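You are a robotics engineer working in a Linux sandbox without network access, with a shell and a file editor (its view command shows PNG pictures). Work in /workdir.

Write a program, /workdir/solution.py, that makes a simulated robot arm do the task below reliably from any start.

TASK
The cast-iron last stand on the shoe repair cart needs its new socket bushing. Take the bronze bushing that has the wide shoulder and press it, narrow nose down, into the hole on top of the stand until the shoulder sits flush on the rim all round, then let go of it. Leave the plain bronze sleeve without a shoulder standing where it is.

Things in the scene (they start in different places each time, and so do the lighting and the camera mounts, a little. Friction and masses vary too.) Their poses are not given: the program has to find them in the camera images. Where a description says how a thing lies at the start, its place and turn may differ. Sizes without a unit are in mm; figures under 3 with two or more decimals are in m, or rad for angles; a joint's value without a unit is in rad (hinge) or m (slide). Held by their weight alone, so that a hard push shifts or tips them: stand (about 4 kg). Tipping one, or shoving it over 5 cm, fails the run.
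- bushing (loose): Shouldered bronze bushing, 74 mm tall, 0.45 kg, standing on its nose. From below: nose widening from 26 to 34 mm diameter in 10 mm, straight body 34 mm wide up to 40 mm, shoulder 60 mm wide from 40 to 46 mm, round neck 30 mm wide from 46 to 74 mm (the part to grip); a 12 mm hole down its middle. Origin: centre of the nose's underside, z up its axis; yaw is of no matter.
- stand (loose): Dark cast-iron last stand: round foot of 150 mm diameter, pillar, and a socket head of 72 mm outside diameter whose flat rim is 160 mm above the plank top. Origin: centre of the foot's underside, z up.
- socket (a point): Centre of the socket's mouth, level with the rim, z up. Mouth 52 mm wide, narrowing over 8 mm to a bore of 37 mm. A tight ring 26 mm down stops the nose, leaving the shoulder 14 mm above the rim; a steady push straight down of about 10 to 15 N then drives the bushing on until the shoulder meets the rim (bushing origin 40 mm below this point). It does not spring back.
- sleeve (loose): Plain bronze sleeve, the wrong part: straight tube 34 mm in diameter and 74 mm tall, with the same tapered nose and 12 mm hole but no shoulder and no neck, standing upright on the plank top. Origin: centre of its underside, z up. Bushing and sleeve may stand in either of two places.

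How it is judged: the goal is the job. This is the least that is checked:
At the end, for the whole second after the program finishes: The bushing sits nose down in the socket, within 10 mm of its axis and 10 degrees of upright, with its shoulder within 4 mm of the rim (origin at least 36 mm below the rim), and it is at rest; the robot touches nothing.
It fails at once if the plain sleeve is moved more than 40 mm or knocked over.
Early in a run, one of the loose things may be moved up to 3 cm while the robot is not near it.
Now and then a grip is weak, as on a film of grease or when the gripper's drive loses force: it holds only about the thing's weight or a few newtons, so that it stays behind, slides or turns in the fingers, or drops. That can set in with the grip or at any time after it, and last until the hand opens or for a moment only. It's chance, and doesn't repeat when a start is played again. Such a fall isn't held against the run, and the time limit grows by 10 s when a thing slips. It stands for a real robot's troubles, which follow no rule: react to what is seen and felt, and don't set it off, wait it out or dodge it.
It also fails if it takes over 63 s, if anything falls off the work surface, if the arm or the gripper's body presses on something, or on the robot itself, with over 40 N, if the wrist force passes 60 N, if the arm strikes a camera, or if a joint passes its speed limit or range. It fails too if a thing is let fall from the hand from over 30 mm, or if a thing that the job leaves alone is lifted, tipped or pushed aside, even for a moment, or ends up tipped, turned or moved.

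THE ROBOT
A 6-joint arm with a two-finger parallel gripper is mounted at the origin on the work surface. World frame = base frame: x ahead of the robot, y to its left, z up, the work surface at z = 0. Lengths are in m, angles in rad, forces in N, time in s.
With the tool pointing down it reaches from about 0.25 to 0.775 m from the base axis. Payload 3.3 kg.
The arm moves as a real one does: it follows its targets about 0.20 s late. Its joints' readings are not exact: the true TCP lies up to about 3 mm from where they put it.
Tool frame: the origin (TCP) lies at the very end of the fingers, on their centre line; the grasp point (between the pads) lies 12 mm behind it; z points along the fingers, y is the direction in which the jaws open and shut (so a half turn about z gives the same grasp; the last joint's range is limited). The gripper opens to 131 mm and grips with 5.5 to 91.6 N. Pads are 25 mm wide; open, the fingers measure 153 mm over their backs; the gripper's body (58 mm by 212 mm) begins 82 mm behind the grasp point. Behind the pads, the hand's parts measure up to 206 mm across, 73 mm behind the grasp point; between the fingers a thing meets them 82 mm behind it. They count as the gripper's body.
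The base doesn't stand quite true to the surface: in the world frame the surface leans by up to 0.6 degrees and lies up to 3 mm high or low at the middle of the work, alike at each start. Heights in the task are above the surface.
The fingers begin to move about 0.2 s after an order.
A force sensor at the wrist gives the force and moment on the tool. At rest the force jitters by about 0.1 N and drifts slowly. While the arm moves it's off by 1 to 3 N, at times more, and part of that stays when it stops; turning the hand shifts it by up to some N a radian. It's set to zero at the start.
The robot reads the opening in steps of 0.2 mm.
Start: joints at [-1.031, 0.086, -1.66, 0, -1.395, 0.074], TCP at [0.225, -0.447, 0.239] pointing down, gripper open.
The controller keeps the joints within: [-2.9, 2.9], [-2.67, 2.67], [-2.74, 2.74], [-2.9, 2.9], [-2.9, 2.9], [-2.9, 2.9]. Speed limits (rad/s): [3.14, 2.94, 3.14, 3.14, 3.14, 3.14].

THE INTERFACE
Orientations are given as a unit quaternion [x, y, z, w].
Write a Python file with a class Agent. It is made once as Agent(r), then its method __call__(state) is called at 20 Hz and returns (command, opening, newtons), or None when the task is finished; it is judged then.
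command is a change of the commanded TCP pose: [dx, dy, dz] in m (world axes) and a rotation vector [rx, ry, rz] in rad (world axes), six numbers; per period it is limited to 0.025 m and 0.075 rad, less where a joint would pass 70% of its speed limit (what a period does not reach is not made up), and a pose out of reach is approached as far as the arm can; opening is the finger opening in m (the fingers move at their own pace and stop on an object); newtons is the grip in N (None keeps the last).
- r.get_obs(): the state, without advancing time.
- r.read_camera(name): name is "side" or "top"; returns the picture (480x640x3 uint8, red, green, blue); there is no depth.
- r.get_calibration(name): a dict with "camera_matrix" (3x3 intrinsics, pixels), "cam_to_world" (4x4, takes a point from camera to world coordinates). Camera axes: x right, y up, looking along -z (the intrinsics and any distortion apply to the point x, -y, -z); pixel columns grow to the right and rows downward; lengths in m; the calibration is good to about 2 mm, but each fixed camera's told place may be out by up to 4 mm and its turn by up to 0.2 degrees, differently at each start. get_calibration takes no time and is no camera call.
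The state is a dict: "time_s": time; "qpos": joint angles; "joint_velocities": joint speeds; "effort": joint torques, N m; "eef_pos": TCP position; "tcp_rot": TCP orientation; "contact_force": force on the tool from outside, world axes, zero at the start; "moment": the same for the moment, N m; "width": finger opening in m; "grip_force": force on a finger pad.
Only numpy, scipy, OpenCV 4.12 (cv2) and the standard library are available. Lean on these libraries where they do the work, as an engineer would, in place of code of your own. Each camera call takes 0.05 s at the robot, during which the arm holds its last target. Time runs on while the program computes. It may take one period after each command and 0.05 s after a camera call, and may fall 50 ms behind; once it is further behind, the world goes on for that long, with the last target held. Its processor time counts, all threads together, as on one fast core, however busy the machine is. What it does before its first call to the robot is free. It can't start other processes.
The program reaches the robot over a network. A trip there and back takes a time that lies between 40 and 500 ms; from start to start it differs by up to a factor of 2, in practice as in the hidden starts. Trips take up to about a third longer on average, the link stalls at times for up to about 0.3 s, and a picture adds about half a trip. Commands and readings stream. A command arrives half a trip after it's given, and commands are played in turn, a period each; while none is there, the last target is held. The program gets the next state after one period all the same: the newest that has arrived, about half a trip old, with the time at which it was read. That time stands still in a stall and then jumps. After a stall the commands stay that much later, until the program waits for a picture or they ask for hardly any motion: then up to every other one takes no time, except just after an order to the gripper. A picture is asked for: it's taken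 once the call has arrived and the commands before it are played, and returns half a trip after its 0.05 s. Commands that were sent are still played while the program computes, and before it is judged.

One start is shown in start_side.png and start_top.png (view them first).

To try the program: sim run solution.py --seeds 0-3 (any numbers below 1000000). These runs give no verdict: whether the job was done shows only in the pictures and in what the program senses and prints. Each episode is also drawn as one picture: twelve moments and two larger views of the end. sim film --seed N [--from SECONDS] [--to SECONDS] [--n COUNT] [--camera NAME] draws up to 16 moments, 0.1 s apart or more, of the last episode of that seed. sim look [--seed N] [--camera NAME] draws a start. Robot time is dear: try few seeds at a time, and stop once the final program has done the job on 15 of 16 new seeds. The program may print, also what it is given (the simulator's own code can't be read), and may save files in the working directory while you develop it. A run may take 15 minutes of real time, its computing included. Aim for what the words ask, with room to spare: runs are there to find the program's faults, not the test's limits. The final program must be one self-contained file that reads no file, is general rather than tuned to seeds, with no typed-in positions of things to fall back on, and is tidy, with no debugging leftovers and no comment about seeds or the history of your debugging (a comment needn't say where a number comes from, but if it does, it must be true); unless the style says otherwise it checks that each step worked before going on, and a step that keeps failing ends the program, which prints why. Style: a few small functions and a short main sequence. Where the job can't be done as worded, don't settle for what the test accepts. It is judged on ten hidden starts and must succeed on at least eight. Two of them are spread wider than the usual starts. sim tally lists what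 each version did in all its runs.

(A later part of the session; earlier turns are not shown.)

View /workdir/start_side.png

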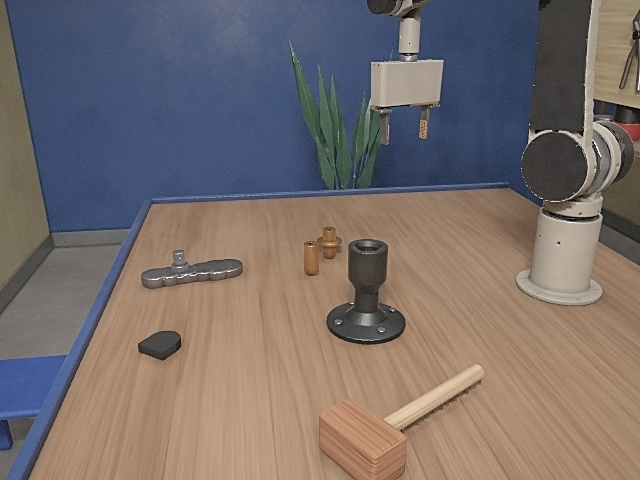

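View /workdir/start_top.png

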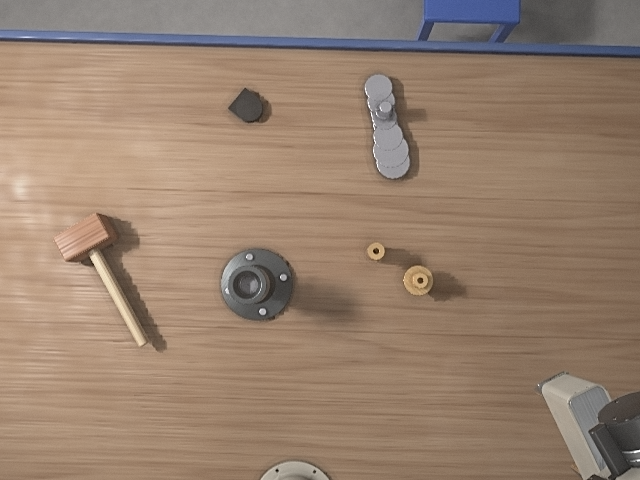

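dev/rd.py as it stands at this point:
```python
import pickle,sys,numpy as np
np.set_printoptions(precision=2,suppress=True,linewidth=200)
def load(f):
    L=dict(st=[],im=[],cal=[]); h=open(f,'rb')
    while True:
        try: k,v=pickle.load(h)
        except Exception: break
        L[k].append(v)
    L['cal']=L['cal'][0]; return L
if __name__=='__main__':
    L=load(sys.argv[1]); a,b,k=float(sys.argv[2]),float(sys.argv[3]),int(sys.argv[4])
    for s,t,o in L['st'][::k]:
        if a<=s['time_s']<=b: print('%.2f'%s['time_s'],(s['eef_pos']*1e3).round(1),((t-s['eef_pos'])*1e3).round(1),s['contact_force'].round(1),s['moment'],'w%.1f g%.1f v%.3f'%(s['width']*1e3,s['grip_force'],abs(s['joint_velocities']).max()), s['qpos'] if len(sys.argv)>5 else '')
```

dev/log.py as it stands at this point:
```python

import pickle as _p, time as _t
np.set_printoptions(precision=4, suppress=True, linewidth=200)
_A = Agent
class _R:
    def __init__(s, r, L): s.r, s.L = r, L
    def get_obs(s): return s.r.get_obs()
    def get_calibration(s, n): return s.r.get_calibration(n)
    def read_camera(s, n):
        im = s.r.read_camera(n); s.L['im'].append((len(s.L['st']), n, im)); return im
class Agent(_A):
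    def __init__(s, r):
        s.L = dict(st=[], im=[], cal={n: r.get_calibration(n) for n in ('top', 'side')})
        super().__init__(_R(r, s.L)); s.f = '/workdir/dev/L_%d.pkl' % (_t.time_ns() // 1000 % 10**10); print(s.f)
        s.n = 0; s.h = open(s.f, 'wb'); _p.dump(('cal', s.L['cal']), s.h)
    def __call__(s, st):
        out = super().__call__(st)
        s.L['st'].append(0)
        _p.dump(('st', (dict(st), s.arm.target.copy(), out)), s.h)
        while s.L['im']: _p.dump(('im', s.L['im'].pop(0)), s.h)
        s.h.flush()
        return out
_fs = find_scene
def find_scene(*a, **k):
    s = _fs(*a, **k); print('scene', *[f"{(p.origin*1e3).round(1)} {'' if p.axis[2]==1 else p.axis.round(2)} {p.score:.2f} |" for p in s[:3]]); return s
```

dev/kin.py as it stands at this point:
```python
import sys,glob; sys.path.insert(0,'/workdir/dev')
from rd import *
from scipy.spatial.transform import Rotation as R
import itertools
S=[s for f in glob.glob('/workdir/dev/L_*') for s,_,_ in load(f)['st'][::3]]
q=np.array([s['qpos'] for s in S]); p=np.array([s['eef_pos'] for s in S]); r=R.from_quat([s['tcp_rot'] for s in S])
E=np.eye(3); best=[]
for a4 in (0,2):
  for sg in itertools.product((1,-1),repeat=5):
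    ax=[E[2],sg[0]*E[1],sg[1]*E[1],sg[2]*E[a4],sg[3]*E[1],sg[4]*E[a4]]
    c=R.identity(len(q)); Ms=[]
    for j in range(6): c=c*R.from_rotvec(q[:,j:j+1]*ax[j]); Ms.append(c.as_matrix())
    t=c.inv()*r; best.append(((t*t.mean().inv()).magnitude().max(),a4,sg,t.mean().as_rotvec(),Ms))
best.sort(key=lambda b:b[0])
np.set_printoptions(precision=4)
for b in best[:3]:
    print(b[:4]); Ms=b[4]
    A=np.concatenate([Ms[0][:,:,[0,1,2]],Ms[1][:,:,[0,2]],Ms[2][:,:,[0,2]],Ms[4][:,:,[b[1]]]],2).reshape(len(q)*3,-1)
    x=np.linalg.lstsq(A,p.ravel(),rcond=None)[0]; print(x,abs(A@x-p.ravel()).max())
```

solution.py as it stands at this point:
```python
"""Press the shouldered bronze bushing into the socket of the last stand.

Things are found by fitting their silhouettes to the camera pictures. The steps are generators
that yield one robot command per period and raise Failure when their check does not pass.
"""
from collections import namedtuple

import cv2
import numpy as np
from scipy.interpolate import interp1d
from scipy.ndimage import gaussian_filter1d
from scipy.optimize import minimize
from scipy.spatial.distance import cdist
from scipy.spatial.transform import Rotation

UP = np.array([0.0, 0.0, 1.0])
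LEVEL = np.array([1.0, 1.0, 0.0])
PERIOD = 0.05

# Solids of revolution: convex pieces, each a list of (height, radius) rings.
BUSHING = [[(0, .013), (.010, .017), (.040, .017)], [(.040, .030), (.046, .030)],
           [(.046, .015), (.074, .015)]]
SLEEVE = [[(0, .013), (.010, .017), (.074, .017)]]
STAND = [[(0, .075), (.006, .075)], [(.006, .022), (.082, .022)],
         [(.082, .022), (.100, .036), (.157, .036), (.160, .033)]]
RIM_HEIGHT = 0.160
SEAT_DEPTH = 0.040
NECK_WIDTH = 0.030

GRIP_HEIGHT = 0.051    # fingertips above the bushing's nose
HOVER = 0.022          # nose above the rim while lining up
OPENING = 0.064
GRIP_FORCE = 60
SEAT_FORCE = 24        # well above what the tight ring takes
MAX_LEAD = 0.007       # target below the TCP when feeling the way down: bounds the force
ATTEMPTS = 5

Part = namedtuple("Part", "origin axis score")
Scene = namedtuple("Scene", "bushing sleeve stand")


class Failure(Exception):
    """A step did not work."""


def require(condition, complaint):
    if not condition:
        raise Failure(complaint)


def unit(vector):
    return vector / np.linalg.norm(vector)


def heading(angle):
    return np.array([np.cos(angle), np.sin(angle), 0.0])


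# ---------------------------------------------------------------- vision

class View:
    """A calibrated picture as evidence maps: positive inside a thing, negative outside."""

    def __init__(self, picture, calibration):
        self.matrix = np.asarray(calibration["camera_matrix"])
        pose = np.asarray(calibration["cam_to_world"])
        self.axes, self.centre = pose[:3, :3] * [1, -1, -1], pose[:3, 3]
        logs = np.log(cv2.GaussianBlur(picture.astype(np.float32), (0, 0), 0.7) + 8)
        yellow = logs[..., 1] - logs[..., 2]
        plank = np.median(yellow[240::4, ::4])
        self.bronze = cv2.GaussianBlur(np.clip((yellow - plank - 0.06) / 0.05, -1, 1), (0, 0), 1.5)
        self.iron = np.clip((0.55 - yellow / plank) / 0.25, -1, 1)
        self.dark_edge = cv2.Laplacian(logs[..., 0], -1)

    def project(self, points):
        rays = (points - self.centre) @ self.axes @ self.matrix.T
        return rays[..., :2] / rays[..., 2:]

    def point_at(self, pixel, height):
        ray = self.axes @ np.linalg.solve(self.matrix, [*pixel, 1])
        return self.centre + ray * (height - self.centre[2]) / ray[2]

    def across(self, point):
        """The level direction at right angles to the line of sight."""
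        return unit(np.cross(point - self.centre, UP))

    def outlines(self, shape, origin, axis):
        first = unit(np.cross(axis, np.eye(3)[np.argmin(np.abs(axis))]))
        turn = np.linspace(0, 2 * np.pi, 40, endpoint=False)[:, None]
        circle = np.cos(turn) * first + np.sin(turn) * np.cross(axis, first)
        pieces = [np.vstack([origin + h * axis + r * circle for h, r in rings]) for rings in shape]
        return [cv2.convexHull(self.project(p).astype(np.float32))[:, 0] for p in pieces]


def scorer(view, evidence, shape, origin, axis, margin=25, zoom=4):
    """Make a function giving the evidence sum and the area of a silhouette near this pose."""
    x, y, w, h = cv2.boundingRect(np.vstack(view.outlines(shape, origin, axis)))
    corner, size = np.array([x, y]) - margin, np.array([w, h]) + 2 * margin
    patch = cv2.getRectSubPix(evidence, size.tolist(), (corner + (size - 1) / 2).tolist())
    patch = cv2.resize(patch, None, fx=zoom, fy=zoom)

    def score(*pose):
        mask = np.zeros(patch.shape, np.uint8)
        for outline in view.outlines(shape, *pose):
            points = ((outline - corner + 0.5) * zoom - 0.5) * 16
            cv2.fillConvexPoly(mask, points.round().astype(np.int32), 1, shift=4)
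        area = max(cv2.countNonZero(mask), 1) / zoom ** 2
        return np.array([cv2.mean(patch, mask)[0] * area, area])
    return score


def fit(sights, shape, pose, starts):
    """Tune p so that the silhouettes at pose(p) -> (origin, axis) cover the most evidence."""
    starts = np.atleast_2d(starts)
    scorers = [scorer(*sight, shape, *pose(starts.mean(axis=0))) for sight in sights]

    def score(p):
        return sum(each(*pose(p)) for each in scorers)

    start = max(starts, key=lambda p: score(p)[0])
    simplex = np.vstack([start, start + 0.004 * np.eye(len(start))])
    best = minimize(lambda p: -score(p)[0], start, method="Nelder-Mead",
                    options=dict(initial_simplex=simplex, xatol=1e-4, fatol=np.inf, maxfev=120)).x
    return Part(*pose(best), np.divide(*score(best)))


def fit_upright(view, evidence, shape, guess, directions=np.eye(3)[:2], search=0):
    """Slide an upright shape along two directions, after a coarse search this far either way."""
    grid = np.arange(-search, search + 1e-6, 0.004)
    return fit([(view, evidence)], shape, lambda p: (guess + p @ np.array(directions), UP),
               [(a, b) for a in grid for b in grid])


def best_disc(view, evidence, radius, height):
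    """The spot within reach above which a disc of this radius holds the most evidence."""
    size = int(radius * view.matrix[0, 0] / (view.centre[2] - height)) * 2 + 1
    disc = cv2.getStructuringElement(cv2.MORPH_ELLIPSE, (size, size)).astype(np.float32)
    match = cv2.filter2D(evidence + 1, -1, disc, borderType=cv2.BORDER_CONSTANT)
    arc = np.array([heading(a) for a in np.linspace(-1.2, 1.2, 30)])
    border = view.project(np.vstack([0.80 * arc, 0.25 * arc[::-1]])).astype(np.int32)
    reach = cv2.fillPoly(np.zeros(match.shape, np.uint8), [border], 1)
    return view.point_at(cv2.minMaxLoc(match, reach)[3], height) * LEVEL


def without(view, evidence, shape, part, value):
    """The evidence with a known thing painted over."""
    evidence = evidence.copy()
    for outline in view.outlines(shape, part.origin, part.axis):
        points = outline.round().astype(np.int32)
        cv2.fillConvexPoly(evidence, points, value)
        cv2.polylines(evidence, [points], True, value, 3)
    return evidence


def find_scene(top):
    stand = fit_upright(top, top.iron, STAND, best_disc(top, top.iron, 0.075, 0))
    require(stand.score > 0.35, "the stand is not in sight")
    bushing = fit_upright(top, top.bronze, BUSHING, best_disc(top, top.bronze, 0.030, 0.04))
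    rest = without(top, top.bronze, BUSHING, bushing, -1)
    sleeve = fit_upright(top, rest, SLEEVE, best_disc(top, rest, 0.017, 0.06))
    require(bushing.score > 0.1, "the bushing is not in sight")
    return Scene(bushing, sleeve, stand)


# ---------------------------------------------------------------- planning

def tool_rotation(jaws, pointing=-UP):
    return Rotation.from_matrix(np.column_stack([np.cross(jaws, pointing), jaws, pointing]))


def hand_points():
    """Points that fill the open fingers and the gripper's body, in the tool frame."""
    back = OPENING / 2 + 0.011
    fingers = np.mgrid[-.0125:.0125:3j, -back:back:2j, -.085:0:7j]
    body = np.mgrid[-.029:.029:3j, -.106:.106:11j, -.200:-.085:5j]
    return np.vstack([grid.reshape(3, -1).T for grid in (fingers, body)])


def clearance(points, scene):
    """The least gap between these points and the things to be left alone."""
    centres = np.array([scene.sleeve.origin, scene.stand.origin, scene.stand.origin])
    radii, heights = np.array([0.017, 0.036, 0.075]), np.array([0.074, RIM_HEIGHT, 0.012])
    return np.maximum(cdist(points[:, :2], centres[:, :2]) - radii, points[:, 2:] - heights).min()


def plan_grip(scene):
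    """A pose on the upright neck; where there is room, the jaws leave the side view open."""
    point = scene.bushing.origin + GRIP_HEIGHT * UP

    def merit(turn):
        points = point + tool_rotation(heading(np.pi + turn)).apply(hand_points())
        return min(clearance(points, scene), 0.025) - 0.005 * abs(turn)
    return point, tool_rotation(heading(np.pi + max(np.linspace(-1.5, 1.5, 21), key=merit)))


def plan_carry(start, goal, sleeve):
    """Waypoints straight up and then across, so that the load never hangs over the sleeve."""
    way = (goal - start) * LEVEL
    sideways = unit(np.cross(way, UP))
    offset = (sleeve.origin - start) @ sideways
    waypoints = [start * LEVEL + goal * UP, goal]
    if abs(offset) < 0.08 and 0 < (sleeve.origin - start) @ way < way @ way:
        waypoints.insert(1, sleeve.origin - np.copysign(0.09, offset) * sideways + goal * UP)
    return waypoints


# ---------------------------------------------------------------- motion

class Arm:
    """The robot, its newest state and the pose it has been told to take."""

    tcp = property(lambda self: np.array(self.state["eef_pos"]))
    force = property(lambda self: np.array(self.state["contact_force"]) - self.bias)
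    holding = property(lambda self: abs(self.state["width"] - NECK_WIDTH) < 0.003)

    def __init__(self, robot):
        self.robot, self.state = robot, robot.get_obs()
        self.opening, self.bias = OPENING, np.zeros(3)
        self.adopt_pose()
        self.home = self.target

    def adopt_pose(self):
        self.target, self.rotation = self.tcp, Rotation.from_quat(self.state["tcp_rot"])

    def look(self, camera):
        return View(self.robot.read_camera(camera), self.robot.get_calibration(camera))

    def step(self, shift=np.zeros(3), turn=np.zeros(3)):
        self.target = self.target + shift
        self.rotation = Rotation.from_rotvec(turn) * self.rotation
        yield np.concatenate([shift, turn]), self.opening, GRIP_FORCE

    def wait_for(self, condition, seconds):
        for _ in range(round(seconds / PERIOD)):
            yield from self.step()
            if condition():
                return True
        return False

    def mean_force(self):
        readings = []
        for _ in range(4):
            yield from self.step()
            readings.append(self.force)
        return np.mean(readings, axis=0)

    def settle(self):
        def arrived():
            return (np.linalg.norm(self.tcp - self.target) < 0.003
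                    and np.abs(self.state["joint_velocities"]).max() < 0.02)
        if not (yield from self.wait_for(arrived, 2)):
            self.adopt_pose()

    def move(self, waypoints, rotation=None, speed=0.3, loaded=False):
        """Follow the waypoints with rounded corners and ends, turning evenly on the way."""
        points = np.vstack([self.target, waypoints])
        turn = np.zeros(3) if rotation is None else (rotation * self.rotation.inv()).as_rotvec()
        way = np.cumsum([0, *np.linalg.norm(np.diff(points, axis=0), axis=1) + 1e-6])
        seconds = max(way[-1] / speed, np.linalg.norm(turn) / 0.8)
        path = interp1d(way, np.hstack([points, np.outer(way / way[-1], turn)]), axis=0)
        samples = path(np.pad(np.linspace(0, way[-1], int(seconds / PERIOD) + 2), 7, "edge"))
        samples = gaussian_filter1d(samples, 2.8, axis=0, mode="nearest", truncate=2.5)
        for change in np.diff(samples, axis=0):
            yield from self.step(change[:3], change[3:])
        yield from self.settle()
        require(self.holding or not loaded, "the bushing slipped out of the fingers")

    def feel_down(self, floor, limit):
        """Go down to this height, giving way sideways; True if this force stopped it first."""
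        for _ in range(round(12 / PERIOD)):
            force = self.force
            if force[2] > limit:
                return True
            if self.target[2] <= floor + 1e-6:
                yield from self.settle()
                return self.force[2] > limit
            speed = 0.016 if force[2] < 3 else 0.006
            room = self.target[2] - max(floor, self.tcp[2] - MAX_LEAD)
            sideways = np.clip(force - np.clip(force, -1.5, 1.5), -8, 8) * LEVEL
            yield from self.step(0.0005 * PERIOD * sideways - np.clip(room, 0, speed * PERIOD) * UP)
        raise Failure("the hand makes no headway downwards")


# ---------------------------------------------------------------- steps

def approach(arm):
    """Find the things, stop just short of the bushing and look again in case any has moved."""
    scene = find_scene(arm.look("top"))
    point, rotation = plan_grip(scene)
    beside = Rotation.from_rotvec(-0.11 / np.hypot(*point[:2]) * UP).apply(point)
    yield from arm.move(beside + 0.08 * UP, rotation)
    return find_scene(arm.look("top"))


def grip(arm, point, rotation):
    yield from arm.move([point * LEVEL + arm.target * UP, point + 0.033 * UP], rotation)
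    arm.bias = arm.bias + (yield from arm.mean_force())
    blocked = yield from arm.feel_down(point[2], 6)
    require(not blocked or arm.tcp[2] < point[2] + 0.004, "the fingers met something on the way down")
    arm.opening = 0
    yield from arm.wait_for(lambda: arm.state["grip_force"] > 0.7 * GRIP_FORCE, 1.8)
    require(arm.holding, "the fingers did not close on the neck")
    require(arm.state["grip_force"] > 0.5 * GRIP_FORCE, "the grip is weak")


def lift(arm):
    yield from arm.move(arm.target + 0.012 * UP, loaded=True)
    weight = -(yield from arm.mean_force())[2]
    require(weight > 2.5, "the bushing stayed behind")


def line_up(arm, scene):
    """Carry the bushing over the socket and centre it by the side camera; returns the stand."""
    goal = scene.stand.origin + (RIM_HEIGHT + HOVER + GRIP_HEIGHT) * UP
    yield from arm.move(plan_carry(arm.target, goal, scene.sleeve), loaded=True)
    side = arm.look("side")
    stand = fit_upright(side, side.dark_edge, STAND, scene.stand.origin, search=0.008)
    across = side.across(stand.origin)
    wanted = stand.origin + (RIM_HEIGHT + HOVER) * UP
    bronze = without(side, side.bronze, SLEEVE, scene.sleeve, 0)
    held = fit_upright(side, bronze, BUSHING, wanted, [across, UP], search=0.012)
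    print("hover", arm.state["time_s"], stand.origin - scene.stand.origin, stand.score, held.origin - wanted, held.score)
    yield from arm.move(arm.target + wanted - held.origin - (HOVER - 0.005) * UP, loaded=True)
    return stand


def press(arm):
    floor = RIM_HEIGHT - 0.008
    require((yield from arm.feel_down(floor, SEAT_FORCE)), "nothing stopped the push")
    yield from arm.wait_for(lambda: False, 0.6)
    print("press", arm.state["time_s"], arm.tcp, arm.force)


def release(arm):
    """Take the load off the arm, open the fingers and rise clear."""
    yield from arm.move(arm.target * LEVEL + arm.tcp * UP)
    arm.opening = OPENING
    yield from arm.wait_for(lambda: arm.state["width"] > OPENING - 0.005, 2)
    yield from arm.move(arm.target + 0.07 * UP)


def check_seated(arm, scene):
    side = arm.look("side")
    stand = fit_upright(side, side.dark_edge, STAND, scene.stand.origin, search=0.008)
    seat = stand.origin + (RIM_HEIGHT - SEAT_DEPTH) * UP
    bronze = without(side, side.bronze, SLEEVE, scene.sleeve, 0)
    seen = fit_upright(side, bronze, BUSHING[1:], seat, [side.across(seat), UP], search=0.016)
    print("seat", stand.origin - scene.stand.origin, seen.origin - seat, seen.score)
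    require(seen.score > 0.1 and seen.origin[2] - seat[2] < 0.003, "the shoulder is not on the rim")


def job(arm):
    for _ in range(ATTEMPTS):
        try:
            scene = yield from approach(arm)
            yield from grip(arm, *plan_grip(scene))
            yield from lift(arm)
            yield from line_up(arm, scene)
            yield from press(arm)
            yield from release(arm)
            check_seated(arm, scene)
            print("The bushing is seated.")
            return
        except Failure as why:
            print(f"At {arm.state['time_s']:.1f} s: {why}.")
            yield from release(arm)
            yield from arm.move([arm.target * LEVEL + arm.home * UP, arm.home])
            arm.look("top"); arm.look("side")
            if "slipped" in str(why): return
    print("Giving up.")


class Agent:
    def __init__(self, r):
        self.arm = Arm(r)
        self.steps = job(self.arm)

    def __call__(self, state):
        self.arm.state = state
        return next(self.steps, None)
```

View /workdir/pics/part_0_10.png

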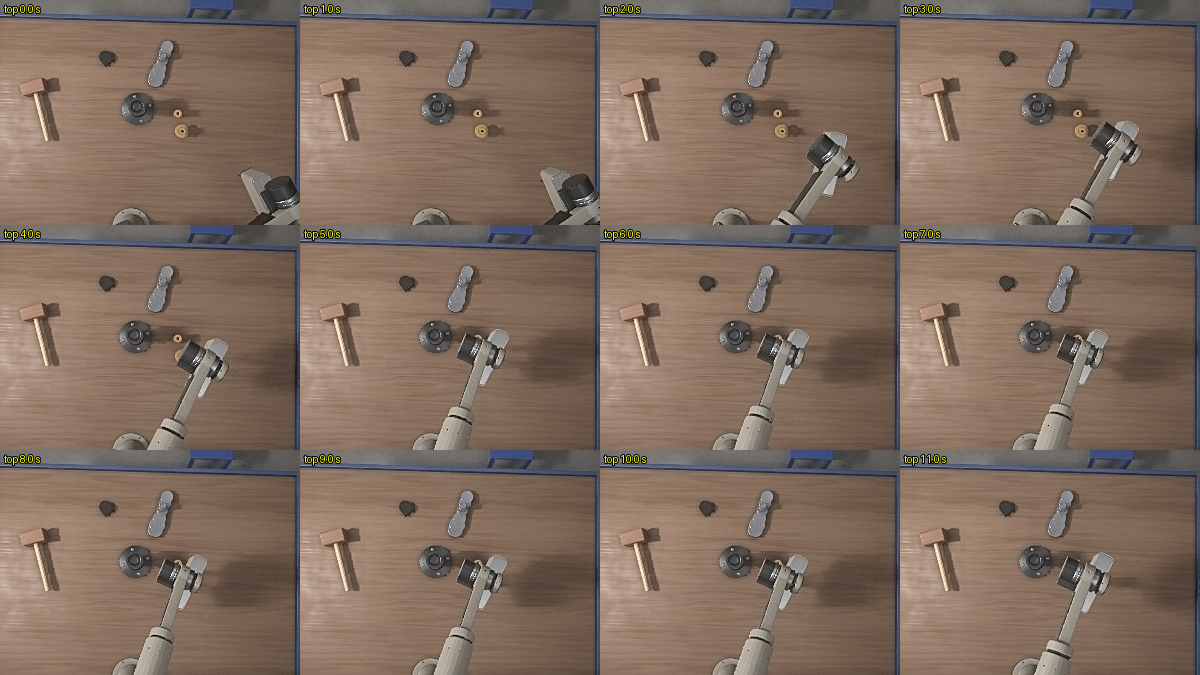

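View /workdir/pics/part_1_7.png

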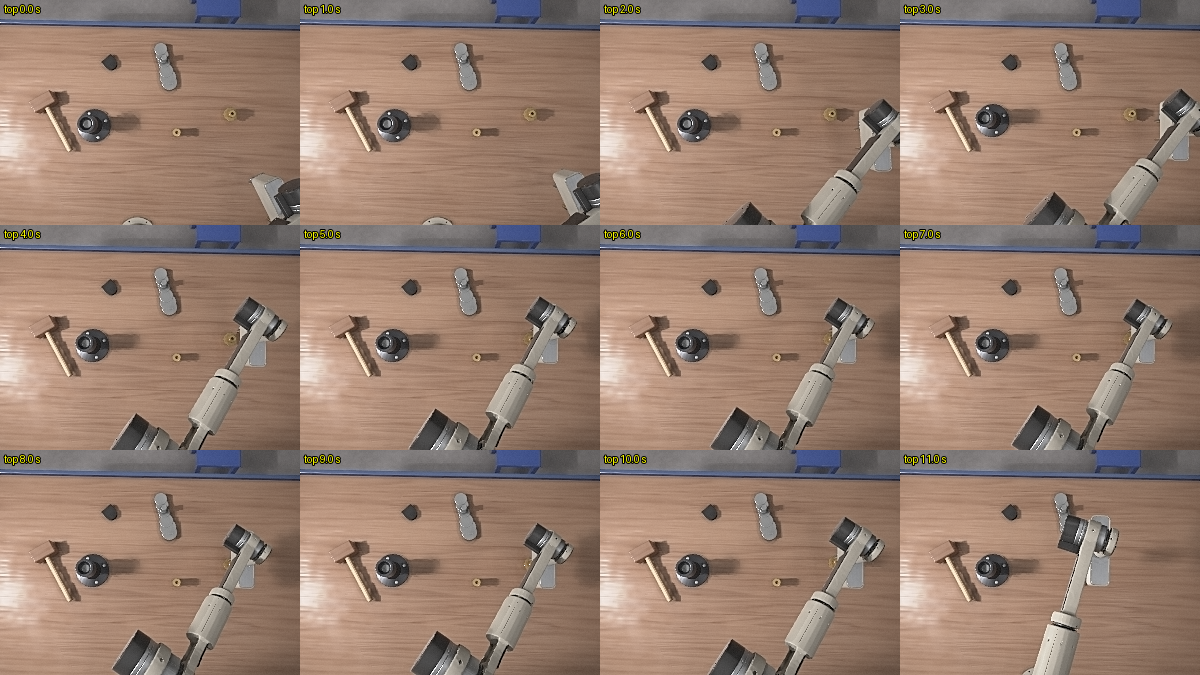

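```bash
cd /workdir; cat > solution.py <<'E'
"""Press the shouldered bronze bushing into the socket of the last stand.

Things are found by fitting their silhouettes to the camera pictures. The steps are generators
that yield one robot command per period and raise Failure when their check does not pass.
"""
from collections import namedtuple
from itertools import product

import cv2
import numpy as np
from scipy.interpolate import interp1d
from scipy.ndimage import gaussian_filter1d
from scipy.optimize import minimize
from scipy.spatial.distance import cdist
from scipy.spatial.transform import Rotation, Slerp

UP = np.array([0.0, 0.0, 1.0])
LEVEL = np.array([1.0, 1.0, 0.0])
PERIOD = 0.05

# Solids of revolution: convex pieces, each a list of (height, radius) rings.
BUSHING = [[(0, .013), (.010, .017), (.040, .017)], [(.040, .030), (.046, .030)],
           [(.046, .015), (.074, .015)]]
SLEEVE = [[(0, .013), (.010, .017), (.074, .017)]]
STAND = [[(0, .075), (.006, .075)], [(.006, .022), (.082, .022)],
         [(.082, .022), (.100, .036), (.157, .036), (.160, .033)]]
RIM_HEIGHT = 0.160
SEAT_DEPTH = 0.040
NECK_WIDTH = 0.030
RESTING_TILTS = np.radians([0, 67, 118])  # on its nose; on nose and shoulder; on shoulder and neck

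# The arm: shoulder height, sideways offset, upper arm, forearm, wrist centre to TCP.
SHOULDER, OFFSET, UPPER_ARM, FOREARM, HAND = 0.280, 0.037, 0.392, 0.472, 0.349
JOINT_RANGE = np.array([2.9, 2.67, 2.74, 2.9, 2.9, 2.9])

GRIP_HEIGHT = 0.051    # fingertips above the bushing's nose
HOVER = 0.028          # nose above the rim while lining up
TRAVEL_HEIGHT = RIM_HEIGHT + HOVER + GRIP_HEIGHT
OPENING = 0.072
GRIP_FORCE = 60
SEAT_FORCE = 24        # well above what the tight ring takes
MAX_LEAD = 0.0065      # target below the TCP when feeling the way down: bounds the force
ATTEMPTS = 4
LAST_ATTEMPT_TIME = 48

Pose = namedtuple("Pose", "point rotation")
Part = namedtuple("Part", "origin axis score area")
Scene = namedtuple("Scene", "bushing sleeve stand clutter")


class Failure(Exception):
    """A step did not work."""


def require(condition, complaint):
    if not condition:
        raise Failure(complaint)


def unit(vector):
    return vector / np.linalg.norm(vector)


def heading(angle):
    return np.array([np.cos(angle), np.sin(angle), 0.0])


def shifted(pose, shift):
    return Pose(pose.point + shift, pose.rotation)


def overhead(pose):
    return Pose(pose.point * LEVEL + max(TRAVEL_HEIGHT, pose.point[2]) * UP, pose.rotation)


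# ---------------------------------------------------------------- vision

class View:
    """A calibrated picture as evidence maps: positive inside a thing, negative outside."""

    def __init__(self, picture, calibration):
        self.matrix = np.array(calibration["camera_matrix"])
        pose = np.array(calibration["cam_to_world"])
        self.axes, self.centre = pose[:3, :3] * [1, -1, -1], pose[:3, 3]
        logs = np.log(cv2.GaussianBlur(picture.astype(np.float32), (0, 0), 0.7) + 8)
        yellow = logs[..., 1] - logs[..., 2]
        plank = np.median(yellow[240::4, ::4])
        self.bronze = cv2.GaussianBlur(np.clip((yellow - plank - 0.06) / 0.05, -1, 1), (0, 0), 1.5)
        self.iron = np.clip((0.55 - yellow / plank) / 0.25, -1, 1)
        self.iron_edge = -cv2.Laplacian(cv2.GaussianBlur(self.iron, (0, 0), 1.5), -1)
        self.dark_edge = cv2.Laplacian(logs[..., 0], -1)

    def project(self, points):
        rays = (points - self.centre) @ self.axes @ self.matrix.T
        return rays[..., :2] / rays[..., 2:]

    def point_at(self, pixels, height):
        rays = np.insert(pixels, 2, 1, axis=-1) @ np.linalg.inv(self.matrix).T @ self.axes.T
        return self.centre + rays * (height - self.centre[2]) / rays[..., 2:]

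    def across(self, point):
        """The level direction at right angles to the line of sight."""
        return unit(np.cross(point - self.centre, UP))

    def outlines(self, shape, origin, axis):
        first = unit(np.cross(axis, np.eye(3)[np.argmin(np.abs(axis))]))
        turn = np.linspace(0, 2 * np.pi, 40, endpoint=False)[:, None]
        circle = np.cos(turn) * first + np.sin(turn) * np.cross(axis, first)
        pieces = [np.vstack([origin + h * axis + r * circle for h, r in rings]) for rings in shape]
        return [cv2.convexHull(self.project(p).astype(np.float32))[:, 0] for p in pieces]


def scorer(view, evidence, shape, origin, axis, margin=25, zoom=4):
    """Make a function giving the evidence sum and the area of a silhouette near this pose."""
    x, y, w, h = cv2.boundingRect(np.vstack(view.outlines(shape, origin, axis)))
    corner, size = np.array([x, y]) - margin, np.array([w, h]) + 2 * margin
    patch = cv2.getRectSubPix(evidence, size.tolist(), (corner + (size - 1) / 2).tolist())
    patch = cv2.resize(patch, None, fx=zoom, fy=zoom)

    def score(*pose):
        mask = np.zeros(patch.shape, np.uint8)
        for outline in view.outlines(shape, *pose):
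            points = ((outline - corner + 0.5) * zoom - 0.5) * 16
            cv2.fillConvexPoly(mask, points.round().astype(np.int32), 1, shift=4)
        area = max(cv2.countNonZero(mask), 1) / zoom ** 2
        return np.array([cv2.mean(patch, mask)[0] * area, area])
    return score


def fit(sights, shape, pose, starts):
    """Tune p so that the silhouettes at pose(p) -> (origin, axis) cover the most evidence."""
    starts = np.array(starts, float)
    scorers = [scorer(*sight, shape, *pose(starts.mean(axis=0))) for sight in sights]

    def score(p):
        return sum(each(*pose(p)) for each in scorers)

    start = max(starts, key=lambda p: score(p)[0])
    simplex = np.vstack([start, start + 0.004 * np.eye(len(start))])
    best = minimize(lambda p: -score(p)[0], start, method="Nelder-Mead",
                    options=dict(initial_simplex=simplex, xatol=1e-4, fatol=np.inf, maxfev=120)).x
    total, area = score(best)
    return Part(*pose(best), total / area, area)


def fit_upright(view, evidence, shape, guess, directions=np.eye(3)[:2], search=0):
    """Slide an upright shape along two directions, after a coarse search this far either way."""
    grid = np.arange(-search, search + 1e-6, 0.005)
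    return fit([(view, evidence)], shape, lambda p: (guess + p @ np.array(directions), UP),
               list(product(grid, grid)))


def best_disc(view, evidence, radius, height):
    """The spot within reach above which a disc of this radius holds the most evidence."""
    size = int(radius * view.matrix[0, 0] / (view.centre[2] - height)) * 2 + 1
    disc = cv2.getStructuringElement(cv2.MORPH_ELLIPSE, (size, size)).astype(np.float32)
    match = cv2.filter2D(evidence + 1, -1, disc, borderType=cv2.BORDER_CONSTANT)
    arc = np.array([heading(a) for a in np.linspace(-1.2, 1.2, 30)])
    border = view.project(np.vstack([0.80 * arc, 0.25 * arc[::-1]])).astype(np.int32)
    reach = cv2.fillPoly(np.zeros(match.shape, np.uint8), [border], 1)
    return view.point_at(cv2.minMaxLoc(match, reach)[3], height) * LEVEL


def without(view, evidence, shape, part, value):
    """The evidence with a known thing painted over."""
    evidence = evidence.copy()
    for outline in view.outlines(shape, part.origin, part.axis):
        points = outline.round().astype(np.int32)
        cv2.fillConvexPoly(evidence, points, value)
        cv2.polylines(evidence, [points], True, value, 3)
    return evidence


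def find_sleeve(top, bushing):
    rest = without(top, top.bronze, BUSHING, bushing, -1)
    return fit_upright(top, rest, SLEEVE, best_disc(top, rest, 0.017, 0.06))


def find_standing_bushing(top):
    return fit_upright(top, top.bronze, BUSHING, best_disc(top, top.bronze, 0.030, 0.04))


def find_scene(top):
    """Everything in an unobstructed top view, taking the bushing to stand upright."""
    stand = fit_upright(top, top.iron, STAND, best_disc(top, top.iron, 0.075, 0))
    require(stand.score > 0.3, "the stand is not in sight")
    bushing = find_standing_bushing(top)
    require(bushing.score > 0, "the bushing is not in sight")
    grey = cv2.erode(without(top, top.iron, STAND, stand, -1), np.ones((5, 5)))
    clutter = top.point_at(8 * np.argwhere(grey[::8, ::8] > 0.5)[:, ::-1], 0.02)
    return Scene(bushing, find_sleeve(top, bushing), stand, clutter)


def track_stand(top, scene):
    """The scene with the stand found anew by its outline, which the arm may partly hide."""
    stand = fit_upright(top, top.iron_edge, STAND, scene.stand.origin, search=0.035)
    return scene._replace(stand=stand) if stand.score > 0.007 else scene


def aligned(side, stand):
    """The side view, shifted so that it agrees with the top view on where the stand is."""
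    seen = fit_upright(side, side.dark_edge, STAND, stand.origin, search=0.015)
    require(seen.score > 0.005, "the stand is not where it was seen")
    side.centre = side.centre + stand.origin - seen.origin
    return side


def bushing_offset(side, scene, shape, height):
    """How far the side view shows the bushing to be from this height on the stand's axis."""
    side = aligned(side, scene.stand)
    wanted = scene.stand.origin + height * UP
    bronze = without(side, side.bronze, SLEEVE, scene.sleeve, 0)
    seen = fit_upright(side, bronze, shape, wanted, [side.across(wanted), UP], search=0.015)
    require(seen.score > 0.1, "the bushing is not to be seen at the socket")
    return seen.origin - wanted


def find_dropped_bushing(top, side, scene):
    """The pose, on the plank or with its nose in the socket, that best explains both views."""
    bronze = without(side, side.bronze, SLEEVE, scene.sleeve, 0)
    bronze = np.maximum(bronze, without(side, bronze, STAND, scene.stand, 0))
    sights = [(top, top.bronze), (side, bronze)]
    lever = 0.03  # makes angles comparable to lengths for the optimiser
    angles = np.linspace(-np.pi, np.pi, 12, endpoint=False)

    def on_plank(tilt):
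        lowest = min(h * np.cos(tilt) - r * np.sin(tilt) for rings in BUSHING for h, r in rings)

        def pose(p):
            axis = np.cos(tilt) * UP + np.sin(tilt) * heading(p[2] / lever)
            return scene.bushing.origin + (p - 0.04 * axis) * LEVEL - lowest * UP, axis
        return fit(sights, BUSHING, pose, [(0, 0, a * lever) for a in angles])

    def in_socket(p):
        return scene.stand.origin + RIM_HEIGHT * UP + p[:3], unit(np.array([*p[3:], lever]))

    starts = [(0, 0, -depth, 0, 0) for depth in (0.026, SEAT_DEPTH)]
    starts += [(0, 0, -0.005, *0.02 * heading(a)[:2]) for a in angles]
    poses = [*map(on_plank, RESTING_TILTS), fit(sights, BUSHING, in_socket, starts)]
    return max(poses, key=lambda part: part.score * part.area)


# ---------------------------------------------------------------- planning

def tool_rotation(jaws, pointing=-UP):
    return Rotation.from_matrix(np.column_stack([np.cross(jaws, pointing), jaws, pointing]))


def trajectory(poses, speed=0.3, turn_rate=0.9):
    """One pose per period through these poses, with rounded corners and ends."""
    points = np.array([pose.point for pose in poses])
    rotations = Rotation.concatenate([pose.rotation for pose in poses])
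    spans = np.maximum(np.linalg.norm(np.diff(points, axis=0), axis=1) / speed,
                       (rotations[1:] * rotations[:-1].inv()).magnitude() / turn_rate)
    knots = np.cumsum([0, *spans + 1e-4])
    times = np.pad(np.linspace(0, knots[-1], int(knots[-1] / PERIOD) + 2), 7, "edge")

    def smooth(values):
        return gaussian_filter1d(values, 2.8, axis=0, mode="nearest", truncate=2.5)
    return Pose(smooth(interp1d(knots, points, axis=0)(times)),
                Slerp(knots, rotations)(smooth(times).clip(0, knots[-1])))


def reachable(path):
    """Whether the arm can follow a trajectory well within its joints' ranges and speeds."""
    x, y, z = (path.point - HAND * path.rotation.apply(UP) - SHOULDER * UP).T
    out = np.sqrt(np.maximum(x * x + y * y - OFFSET ** 2, 0))
    span = np.hypot(out, z)
    if span.max() > UPPER_ARM + FOREARM - 0.015 or out.min() < 0.25:
        return False
    elbow = np.arccos((span ** 2 - UPPER_ARM ** 2 - FOREARM ** 2) / (2 * UPPER_ARM * FOREARM))
    base = np.arctan2(y, x) + np.arctan2(OFFSET, out)
    pitch = np.arctan2(out, z) + np.arcsin(UPPER_ARM * np.sin(elbow) / span)
    forearm = Rotation.from_euler("ZY", np.column_stack([base, pitch]))
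    wrist = (forearm.inv() * path.rotation * Rotation.from_rotvec(np.pi * UP)).as_euler("ZYZ")
    joints = np.column_stack([base, pitch - elbow, elbow, wrist])
    return (np.abs(joints) < JOINT_RANGE - 0.15).all() and np.abs(np.diff(joints.T)).max() < 0.095


def clearance(poses, scene):
    """The least gap between the open hand at these poses and the things to be left alone."""
    back = OPENING / 2 + 0.011
    fingers = np.mgrid[-.0125:.0125:3j, -back:back:2j, -.085:0:7j]
    body = np.mgrid[-.029:.029:3j, -.106:.106:11j, -.200:-.085:5j]
    wrist = np.mgrid[-.06:.06:4j, -.06:.06:4j, -.40:-.24:5j]
    hand = np.vstack([grid.reshape(3, -1).T for grid in (fingers, body, wrist)])
    points = np.vstack([pose.point + pose.rotation.apply(hand) for pose in poses])
    points = points[points[:, 2] < RIM_HEIGHT + 0.1]
    columns = [([scene.sleeve.origin], 0.017, 0.074), ([scene.stand.origin], 0.036, RIM_HEIGHT),
               (scene.clutter, 0.010, 0.035)]
    return min(np.maximum(cdist(points[:, :2], np.array(centres)[:, :2]) - radius,
                          points[:, 2:] - height).min(initial=1)
               for centres, radius, height in columns)


def plan_grip(scene):
    """A pose on the upright neck; where there is room, the jaws leave the side view open."""
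    def pose(turn):
        return Pose(scene.bushing.origin + GRIP_HEIGHT * UP, tool_rotation(heading(np.pi + turn)))

    def merit(turn):
        return min(clearance([pose(turn)], scene), 0.03) - 0.005 * abs(turn)
    return pose(max(np.linspace(-1.5, 1.5, 13), key=merit))


def plan_carry(start, goal, sleeve):
    """Poses straight up and then across to over the goal, passing beside the sleeve."""
    poses = [overhead(start), overhead(goal)]
    way, to_sleeve = (goal.point - start.point) * LEVEL, sleeve.origin - start.point
    if 0 < to_sleeve @ way < way @ way:
        sideways = unit(np.cross(way, UP))
        if abs(to_sleeve @ sideways) < 0.08:
            beside = sleeve.origin - np.copysign(0.09, to_sleeve @ sideways) * sideways
            poses.insert(1, overhead(Pose(beside, start.rotation)))
    return poses


def plan_righting(start, scene, spot):
    """Poses to take a fallen bushing by the neck and to stand it upright on the spot."""
    origin, axis = scene.bushing[:2]
    hinge, tilt = unit(np.cross(UP, axis)), np.arccos(axis[2])
    plans = []
    for lean, sign in product(np.arange(max(tilt - 1.4, -0.2), 1.1, 0.2), (1, -1)):
        pointing = Rotation.from_rotvec(lean * hinge).apply(-UP)
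        tips = origin + 0.066 * axis + 0.008 * pointing
        pick = Pose(tips * LEVEL + max(tips[2], 0.013) * UP, tool_rotation(sign * hinge, pointing))
        gap = clearance([shifted(pick, h * UP) for h in (0, 0.04, 0.08)], scene)
        for yaw in np.linspace(0, 2 * np.pi, 12, endpoint=False) if gap > 0.005 else ():
            turn = Rotation.from_rotvec(yaw * UP) * Rotation.from_rotvec(-tilt * hinge)
            place = Pose(spot + turn.apply(pick.point - origin), turn * pick.rotation)
            swing = sum((p.rotation * start.rotation.inv()).magnitude() for p in (pick, place))
            plans.append((swing + turn.magnitude() - 100 * min(gap, 0.025), pick, place))
    for _, pick, place in sorted(plans, key=lambda plan: plan[0]):
        route = [start, overhead(pick), pick, *plan_carry(pick, place, scene.sleeve), place,
                 overhead(place), overhead(Pose(place.point, start.rotation))]
        if reachable(trajectory(route)) and clearance([place], scene) > 0.015:
            return pick, place
    raise Failure("the fallen bushing lies where the hand cannot right it")


# ---------------------------------------------------------------- motion

class Arm:
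    """The robot, its newest state and the pose it has been told to take."""

    tcp = property(lambda self: np.array(self.state["eef_pos"]))
    force = property(lambda self: np.array(self.state["contact_force"]) - self.bias)
    holding = property(lambda self: abs(self.state["width"] - NECK_WIDTH) < 0.0025)

    def __init__(self, robot):
        self.robot, self.state = robot, robot.get_obs()
        self.opening, self.bias = OPENING, np.zeros(3)
        self.home = self.target = self.measured_pose()
        self.refuge = None  # where to set the bushing down if a step fails while it is aloft

    def measured_pose(self):
        return Pose(self.tcp, Rotation.from_quat(self.state["tcp_rot"]))

    def look(self, camera):
        return View(self.robot.read_camera(camera), self.robot.get_calibration(camera))

    def step(self, target):
        turn = (target.rotation * self.target.rotation.inv()).as_rotvec()
        command = np.concatenate([target.point - self.target.point, turn])
        self.target = target
        yield command, self.opening, GRIP_FORCE

    def wait_for(self, condition, seconds):
        for _ in range(round(seconds / PERIOD)):
            yield from self.step(self.target)
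            if condition():
                return True
        return False

    def mean_force(self):
        readings = []
        for _ in range(4):
            yield from self.step(self.target)
            readings.append(self.force)
        return np.mean(readings, axis=0)

    def tare(self):
        self.bias = self.bias + (yield from self.mean_force())

    def settle(self):
        def arrived():
            return (np.linalg.norm(self.tcp - self.target.point) < 0.003
                    and np.abs(self.state["joint_velocities"]).max() < 0.02)
        if not (yield from self.wait_for(arrived, 2)):
            self.target = self.measured_pose()

    def move(self, *poses):
        for point, rotation in zip(*trajectory([self.target, *poses])):
            yield from self.step(Pose(point, rotation))
        yield from self.settle()

    def feel_down(self, floor, limit):
        """Go down to this height, giving way sideways; True if this force stopped it first."""
        for _ in range(round(12 / PERIOD)):
            force, height = self.force, self.target.point[2]
            if force[2] > limit:
                yield from self.step(shifted(self.target, (self.tcp[2] - height) * UP))
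                return True
            if height < floor + 1e-6 and self.tcp[2] < floor + 0.002:
                return False
            speed = np.interp(force[2], [1, 3, 16, 20], [0.016, 0.005, 0.005, 0.003])
            down = np.clip(height - max(floor, self.tcp[2] - MAX_LEAD), 0, speed * PERIOD)
            push = np.clip(force - np.clip(force, -1.5, 1.5), -8, 8) * LEVEL
            yield from self.step(shifted(self.target, 0.0005 * PERIOD * push - down * UP))
        raise Failure("the hand makes no headway downwards")


# ---------------------------------------------------------------- steps

def peek(arm, scene):
    """Look again from close by, the hand leaning out of the top view, in case things moved."""
    goal = plan_grip(scene)
    outward = unit(goal.point * LEVEL)
    beside = Pose(goal.point + 0.06 * np.cross(outward, UP) + 0.07 * UP,
                  Rotation.from_rotvec(0.38 * outward) * goal.rotation)
    yield from arm.move(shifted(beside, 0.07 * UP), beside)
    top = arm.look("top")
    bushing = find_standing_bushing(top)
    require(bushing.score > 0.5, "the bushing is not in full view")
    sleeve = find_sleeve(top, bushing)
    return track_stand(top, scene._replace(bushing=bushing,
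                                           sleeve=sleeve if sleeve.score > 0.4 else scene.sleeve))


def grip(arm, pose):
    above = Pose(pose.point * LEVEL + arm.target.point * UP, pose.rotation)
    yield from arm.move(above, shifted(pose, 0.033 * UP))
    yield from arm.tare()
    yield from arm.feel_down(pose.point[2], 6)
    require(arm.tcp[2] < pose.point[2] + 0.006, "the fingers met something on the way down")
    arm.opening = 0
    firm = yield from arm.wait_for(lambda: arm.state["grip_force"] > 0.7 * GRIP_FORCE, 2)
    require((yield from arm.wait_for(lambda: arm.holding, 0.5)), "the fingers missed the neck")
    require(firm, "the grip is weak")


def lift(arm, refuge):
    arm.refuge = refuge
    yield from arm.move(shifted(arm.target, 0.010 * UP))
    weight = -(yield from arm.mean_force())[2]
    require(arm.holding and weight > 2.5, "the bushing stayed behind")


def carry(arm, *poses):
    yield from arm.move(*poses)
    require(arm.holding, "the bushing slipped out of the fingers")


def set_down(arm, pose, sleeve):
    far = np.linalg.norm(pose.point - arm.target.point) > 0.02
    route = plan_carry(arm.target, pose, sleeve) if far else []
    yield from carry(arm, *route, shifted(pose, (0.025 if far else 0.010) * UP))
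    yield from arm.tare()
    require((yield from arm.feel_down(pose.point[2] - 0.015, 6)), "the plank was not felt")
    arm.refuge = None


def insert(arm, scene):
    """Centre the bushing over the socket by the side camera and lower its nose into the bore."""
    goal = Pose(scene.stand.origin, arm.target.rotation)
    yield from carry(arm, *plan_carry(arm.target, goal, scene.sleeve))
    offset = bushing_offset(arm.look("side"), scene, BUSHING, RIM_HEIGHT + HOVER)
    yield from carry(arm, shifted(arm.target, -offset - (HOVER - 0.005) * UP))
    inside = arm.target.point[2] - 0.023
    yield from arm.feel_down(inside - MAX_LEAD, 20)
    require(arm.tcp[2] < inside, "the nose did not go into the bore")
    arm.refuge = None


def press(arm):
    """Push until the rim stops it; fingers that slide on the neck come to bear on the shoulder."""
    require(arm.holding, "the bushing slipped out of the fingers")
    require((yield from arm.feel_down(RIM_HEIGHT - 0.008, SEAT_FORCE)), "nothing stopped the push")


def release(arm):
    yield from arm.wait_for(lambda: arm.force[2] < 3, 0.5)
    arm.opening = OPENING
    opened = yield from arm.wait_for(lambda: arm.state["width"] > OPENING - 0.005, 2.5)
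    require(opened, "the fingers did not open")


def check_seated(arm, scene):
    offset = bushing_offset(arm.look("side"), scene, BUSHING[1:], RIM_HEIGHT - SEAT_DEPTH)
    require(np.linalg.norm(offset) < 0.008 and offset[2] < 0.0015, "the shoulder is not on the rim")


def regroup(arm, scene):
    """After a failed step: put down what is held, clear the view and find the things again."""
    if arm.refuge and arm.holding:
        yield from set_down(arm, arm.refuge, scene.sleeve)
    arm.refuge = None
    yield from release(arm)
    raised = overhead(arm.target)
    yield from arm.move(raised, Pose(raised.point, arm.home.rotation), arm.home)
    before = find_standing_bushing(arm.look("top"))
    for _ in range(6):
        side, top = arm.look("side"), arm.look("top")
        scene = find_scene(top)
        if np.linalg.norm(scene.bushing.origin - before.origin) < 0.003:
            bushing = find_dropped_bushing(top, aligned(side, scene.stand), scene)
            return scene._replace(bushing=bushing, sleeve=find_sleeve(top, bushing))
        before = scene.bushing
    raise Failure("the bushing keeps rolling")


def stand_up(arm, scene, standing):
    """Put a fallen bushing back as it first stood."""
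    pick, place = plan_righting(arm.target, scene, standing.origin)
    yield from grip(arm, pick)
    arm.refuge = place
    yield from set_down(arm, place, scene.sleeve)
    yield from release(arm)
    yield from arm.move(overhead(place), overhead(Pose(place.point, arm.home.rotation)))
    return scene._replace(bushing=standing)


def job(arm):
    scene = standing = None
    for attempt in range(ATTEMPTS):
        try:
            scene = (yield from regroup(arm, scene)) if attempt else find_scene(arm.look("top"))
            if scene.bushing.axis[2] < 0.95:
                require(standing, "the bushing does not stand upright")
                scene = yield from stand_up(arm, scene, standing)
            if scene.bushing.origin[2] < RIM_HEIGHT / 2:
                scene = yield from peek(arm, scene)
                standing = scene.bushing
                yield from grip(arm, plan_grip(scene))
                scene = track_stand(arm.look("top"), scene)
                yield from lift(arm, refuge=arm.target)
                yield from insert(arm, scene)
            else:
                yield from grip(arm, plan_grip(scene))
            yield from press(arm)
            yield from release(arm)
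            yield from arm.move(overhead(arm.target))
            check_seated(arm, scene)
            print("The bushing is seated.")
            return
        except Failure as why:
            print(f"At {arm.state['time_s']:.1f} s: {why}.")
            if arm.state["time_s"] > LAST_ATTEMPT_TIME:
                break
    print("Giving up: no attempts or time left.")


class Agent:
    def __init__(self, r):
        self.arm = Arm(r)
        self.steps = job(self.arm)

    def __call__(self, state):
        self.arm.state = state
        return next(self.steps, None)
E
python3 - <<'E'
s=open('/workdir/dev/log.py').read()
s=s[:s.index('_fs = ')]+'''
def _pp(p): return f"{(p.origin*1e3).round(1)} {'' if p.axis[2]==1 else p.axis.round(2)} {p.score:.3f} |"
def _wrap(name, show):
    f = globals()[name]
    def g(*a, **k):
        s = f(*a, **k); print(' ', name, show(s)); return s
    globals()[name] = g
for _n in ('find_scene','track_stand'): _wrap(_n, lambda s: ' '.join(_pp(p) for p in s[:3]))
_wrap('find_dropped_bushing', _pp); _wrap('bushing_offset', lambda o: (o*1e3).round(1))
_wrap('plan_righting', lambda s: [(p.point.round(3), p.rotation.apply(UP).round(2)) for p in s])
_fd = Arm.feel_down
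def _fd2(s, a, b):
    r = yield from _fd(s, a, b); print('  feel %.1f' % s.state['time_s'], b, r, (s.tcp*1e3).round(1), s.force.round(1)); return r
Arm.feel_down = _fd2
'''
open('/workdir/dev/log.py','w').write(s)
E
cat > /tmp/t3.py <<'E'
import sys,glob,time; sys.path[:0]=['/workdir/dev','/workdir']
from rd import *; from solution import *
np.set_printoptions(precision=4)
for f in sorted(glob.glob('/workdir/dev/L_*')):
    L=load(f); V=lambda i: View(L['im'][i][2],L['cal'][L['im'][i][1]])
    t=time.process_time(); sc=find_scene(V(0)); t1=time.process_time(); s2=track_stand(V(1),sc); t2=time.process_time(); plan_grip(sc); t3=time.process_time()
    print(f,len(sc.clutter),s2.stand.origin-sc.stand.origin,s2.stand.score,t1-t,t2-t1,t3-t2)
    S=[s for s,_,_ in L['st']]
    print('  ring',np.median([s['contact_force'][2] for s in S if .173<s['eef_pos'][2]<.179 and s['grip_force']>10] or [0]),'grip dips',sum(s['grip_force']<50 and s['width']<.031 for s in S))
    side=V(3); st=fit_upright(side,side.dark_edge,STAND,sc.stand.origin,search=.04); print('  side',st.origin-sc.stand.origin,st.score)
    for i,sh,h in((2,BUSHING,.182),(3,BUSHING[1:],.12)):
        try: print('  ',bushing_offset(V(i),sc,sh,h))
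        except Failure as e: print('  ',e)
home=Pose(S[0]['eef_pos'],Rotation.from_quat(S[0]['tcp_rot']))
L=load(sorted(glob.glob('/workdir/dev/L_*'))[1]); sc=find_scene(V(0))
for tilt in RESTING_TILTS[1:]:
  lowest=min(h*np.cos(tilt)-r*np.sin(tilt) for g in BUSHING for h,r in g)
  for xy in ((.45,-.35),(.42,0),(.55,-.05),(.62,-.3)):
    o=[];t=time.process_time()
    for a in np.arange(12)*np.pi/6:
        ax=np.cos(tilt)*UP+np.sin(tilt)*heading(a)
        try: p,q=plan_righting(home,sc._replace(bushing=Part(np.array([*xy,-lowest]),ax,1,1)),sc.bushing.origin); o.append(int(np.degrees(np.arccos(-p.rotation.apply(UP)[2]))))
        except Failure: o.append(None)
    print(round(tilt,1),xy,o,(time.process_time()-t)/12)
E
OMP_NUM_THREADS=1 python3 /tmp/t3.py
```

```text
/workdir/dev/L_8342271921.pkl 658 [-0.0001  0.      0.    ] 0.023980360972196656 0.06669730499999998 0.072036767 0.008914493999999995
  ring 0.0 grip dips 37
  side [0.0267 0.0104 0.    ] 0.018915226416262802
   [-0.0232  0.0043 -0.0001]
   [ 0.011 -0.002 -0.001]
/workdir/dev/L_8342291004.pkl 719 [-0.0004 -0.0002  0.    ] 0.02208094434740824 0.05594668199999997 0.070987837 0.008467183000000045
  ring 11.266756622443323 grip dips 0
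  side [0.0032 0.008  0.    ] 0.016781859322795842
   [-0.0031 -0.0001 -0.0006]
   [-0.0003 -0.     -0.0032]
/workdir/dev/L_8342297270.pkl 596 [-0.0002  0.      0.    ] 0.024104679494961142 0.05600752200000003 0.07095301600000004 0.0078021629999998066
  ring 10.570549568705292 grip dips 1
  side [0.0009 0.0005 0.    ] 0.024447345639419554
   [-0.0013  0.0001 -0.0015]
   [ 0.0002 -0.     -0.0027]
/workdir/dev/L_8342300856.pkl 657 [0. 0. 0.] 0.023765592467595412 0.05529659100000006 0.06998464700000007 0.008055702999999914
  ring 10.066506862985065 grip dips 0
  side [0.002  0.0024 0.    ] 0.02363579281925305
   [-0.0039  0.0006 -0.0001]
   [ 0.0003 -0.     -0.002 ]
/workdir/dev/L_8357648675.pkl 633 [-0.0001  0.      0.    ] 0.024260607422257177 0.05473864100000014 0.06991402699999982 0.00778213300000008
  ring 11.263892044503132 grip dips 1
  side [-0.003  -0.0053  0.    ] 0.018948112443688117
   [-0.0011  0.0003 -0.0006]
   [ 0.0013 -0.0004 -0.0027]
/workdir/dev/L_8358816923.pkl 676 [0. 0. 0.] 0.02465961157278091 0.05487899000000018 0.06952722700000002 0.008141413000000153
  ring 9.47239968628437 grip dips 0
  side [-0.002   0.0125  0.    ] 0.022614881437555804
   [ 0.0032 -0.0001 -0.0029]
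   [ 0.0007 -0.     -0.0041]
/workdir/dev/L_8359434473.pkl 532 [0. 0. 0.] 0.02462198539145329 0.05208540900000003 0.06860752599999964 0.007308383000000251
  ring -2.6820900993849874 grip dips 1
  side [-0.0138  0.017   0.    ] 0.013652986051405316
   [ 0.0147 -0.0023 -0.0005]
   [-0.0166  0.0026  0.0039]
1.2 (0.45, -0.35) [34, 11, 22, 11, 34, 34, 34, 57, 57, 57, 34, 22] 0.03192388308333335
1.2 (0.42, 0) [45, 34, 45, 45, 34, 11, 11, 22, 57, 45, 34, 45] 0.03433690149999998
1.2 (0.55, -0.05) [34, 11, 22, 11, 34, 34, 34, 57, 11, 11, 11, 22] 0.03207959741666666
1.2 (0.62, -0.3) [0, 22, 45, 0, 11, 0, 34, 57, 57, 22, 11, 0] 0.03452492658333336
2.1 (0.45, -0.35) [37, None, 37, None, None, None, 37, 60, 60, 60, None, None] 0.03138954625000001
2.1 (0.42, 0) [49, 37, 49, 49, 37, None, None, None, 60, 37, 49, 37] 0.03165823966666662
2.1 (0.55, -0.05) [37, None, None, 60, 37, 37, 37, 60, None, 37, None, 37] 0.017717257666666653
2.1 (0.62, -0.3) [None, None, 37, 49, None, None, 37, 60, 60, None, None, None] 0.030613601750000052
```

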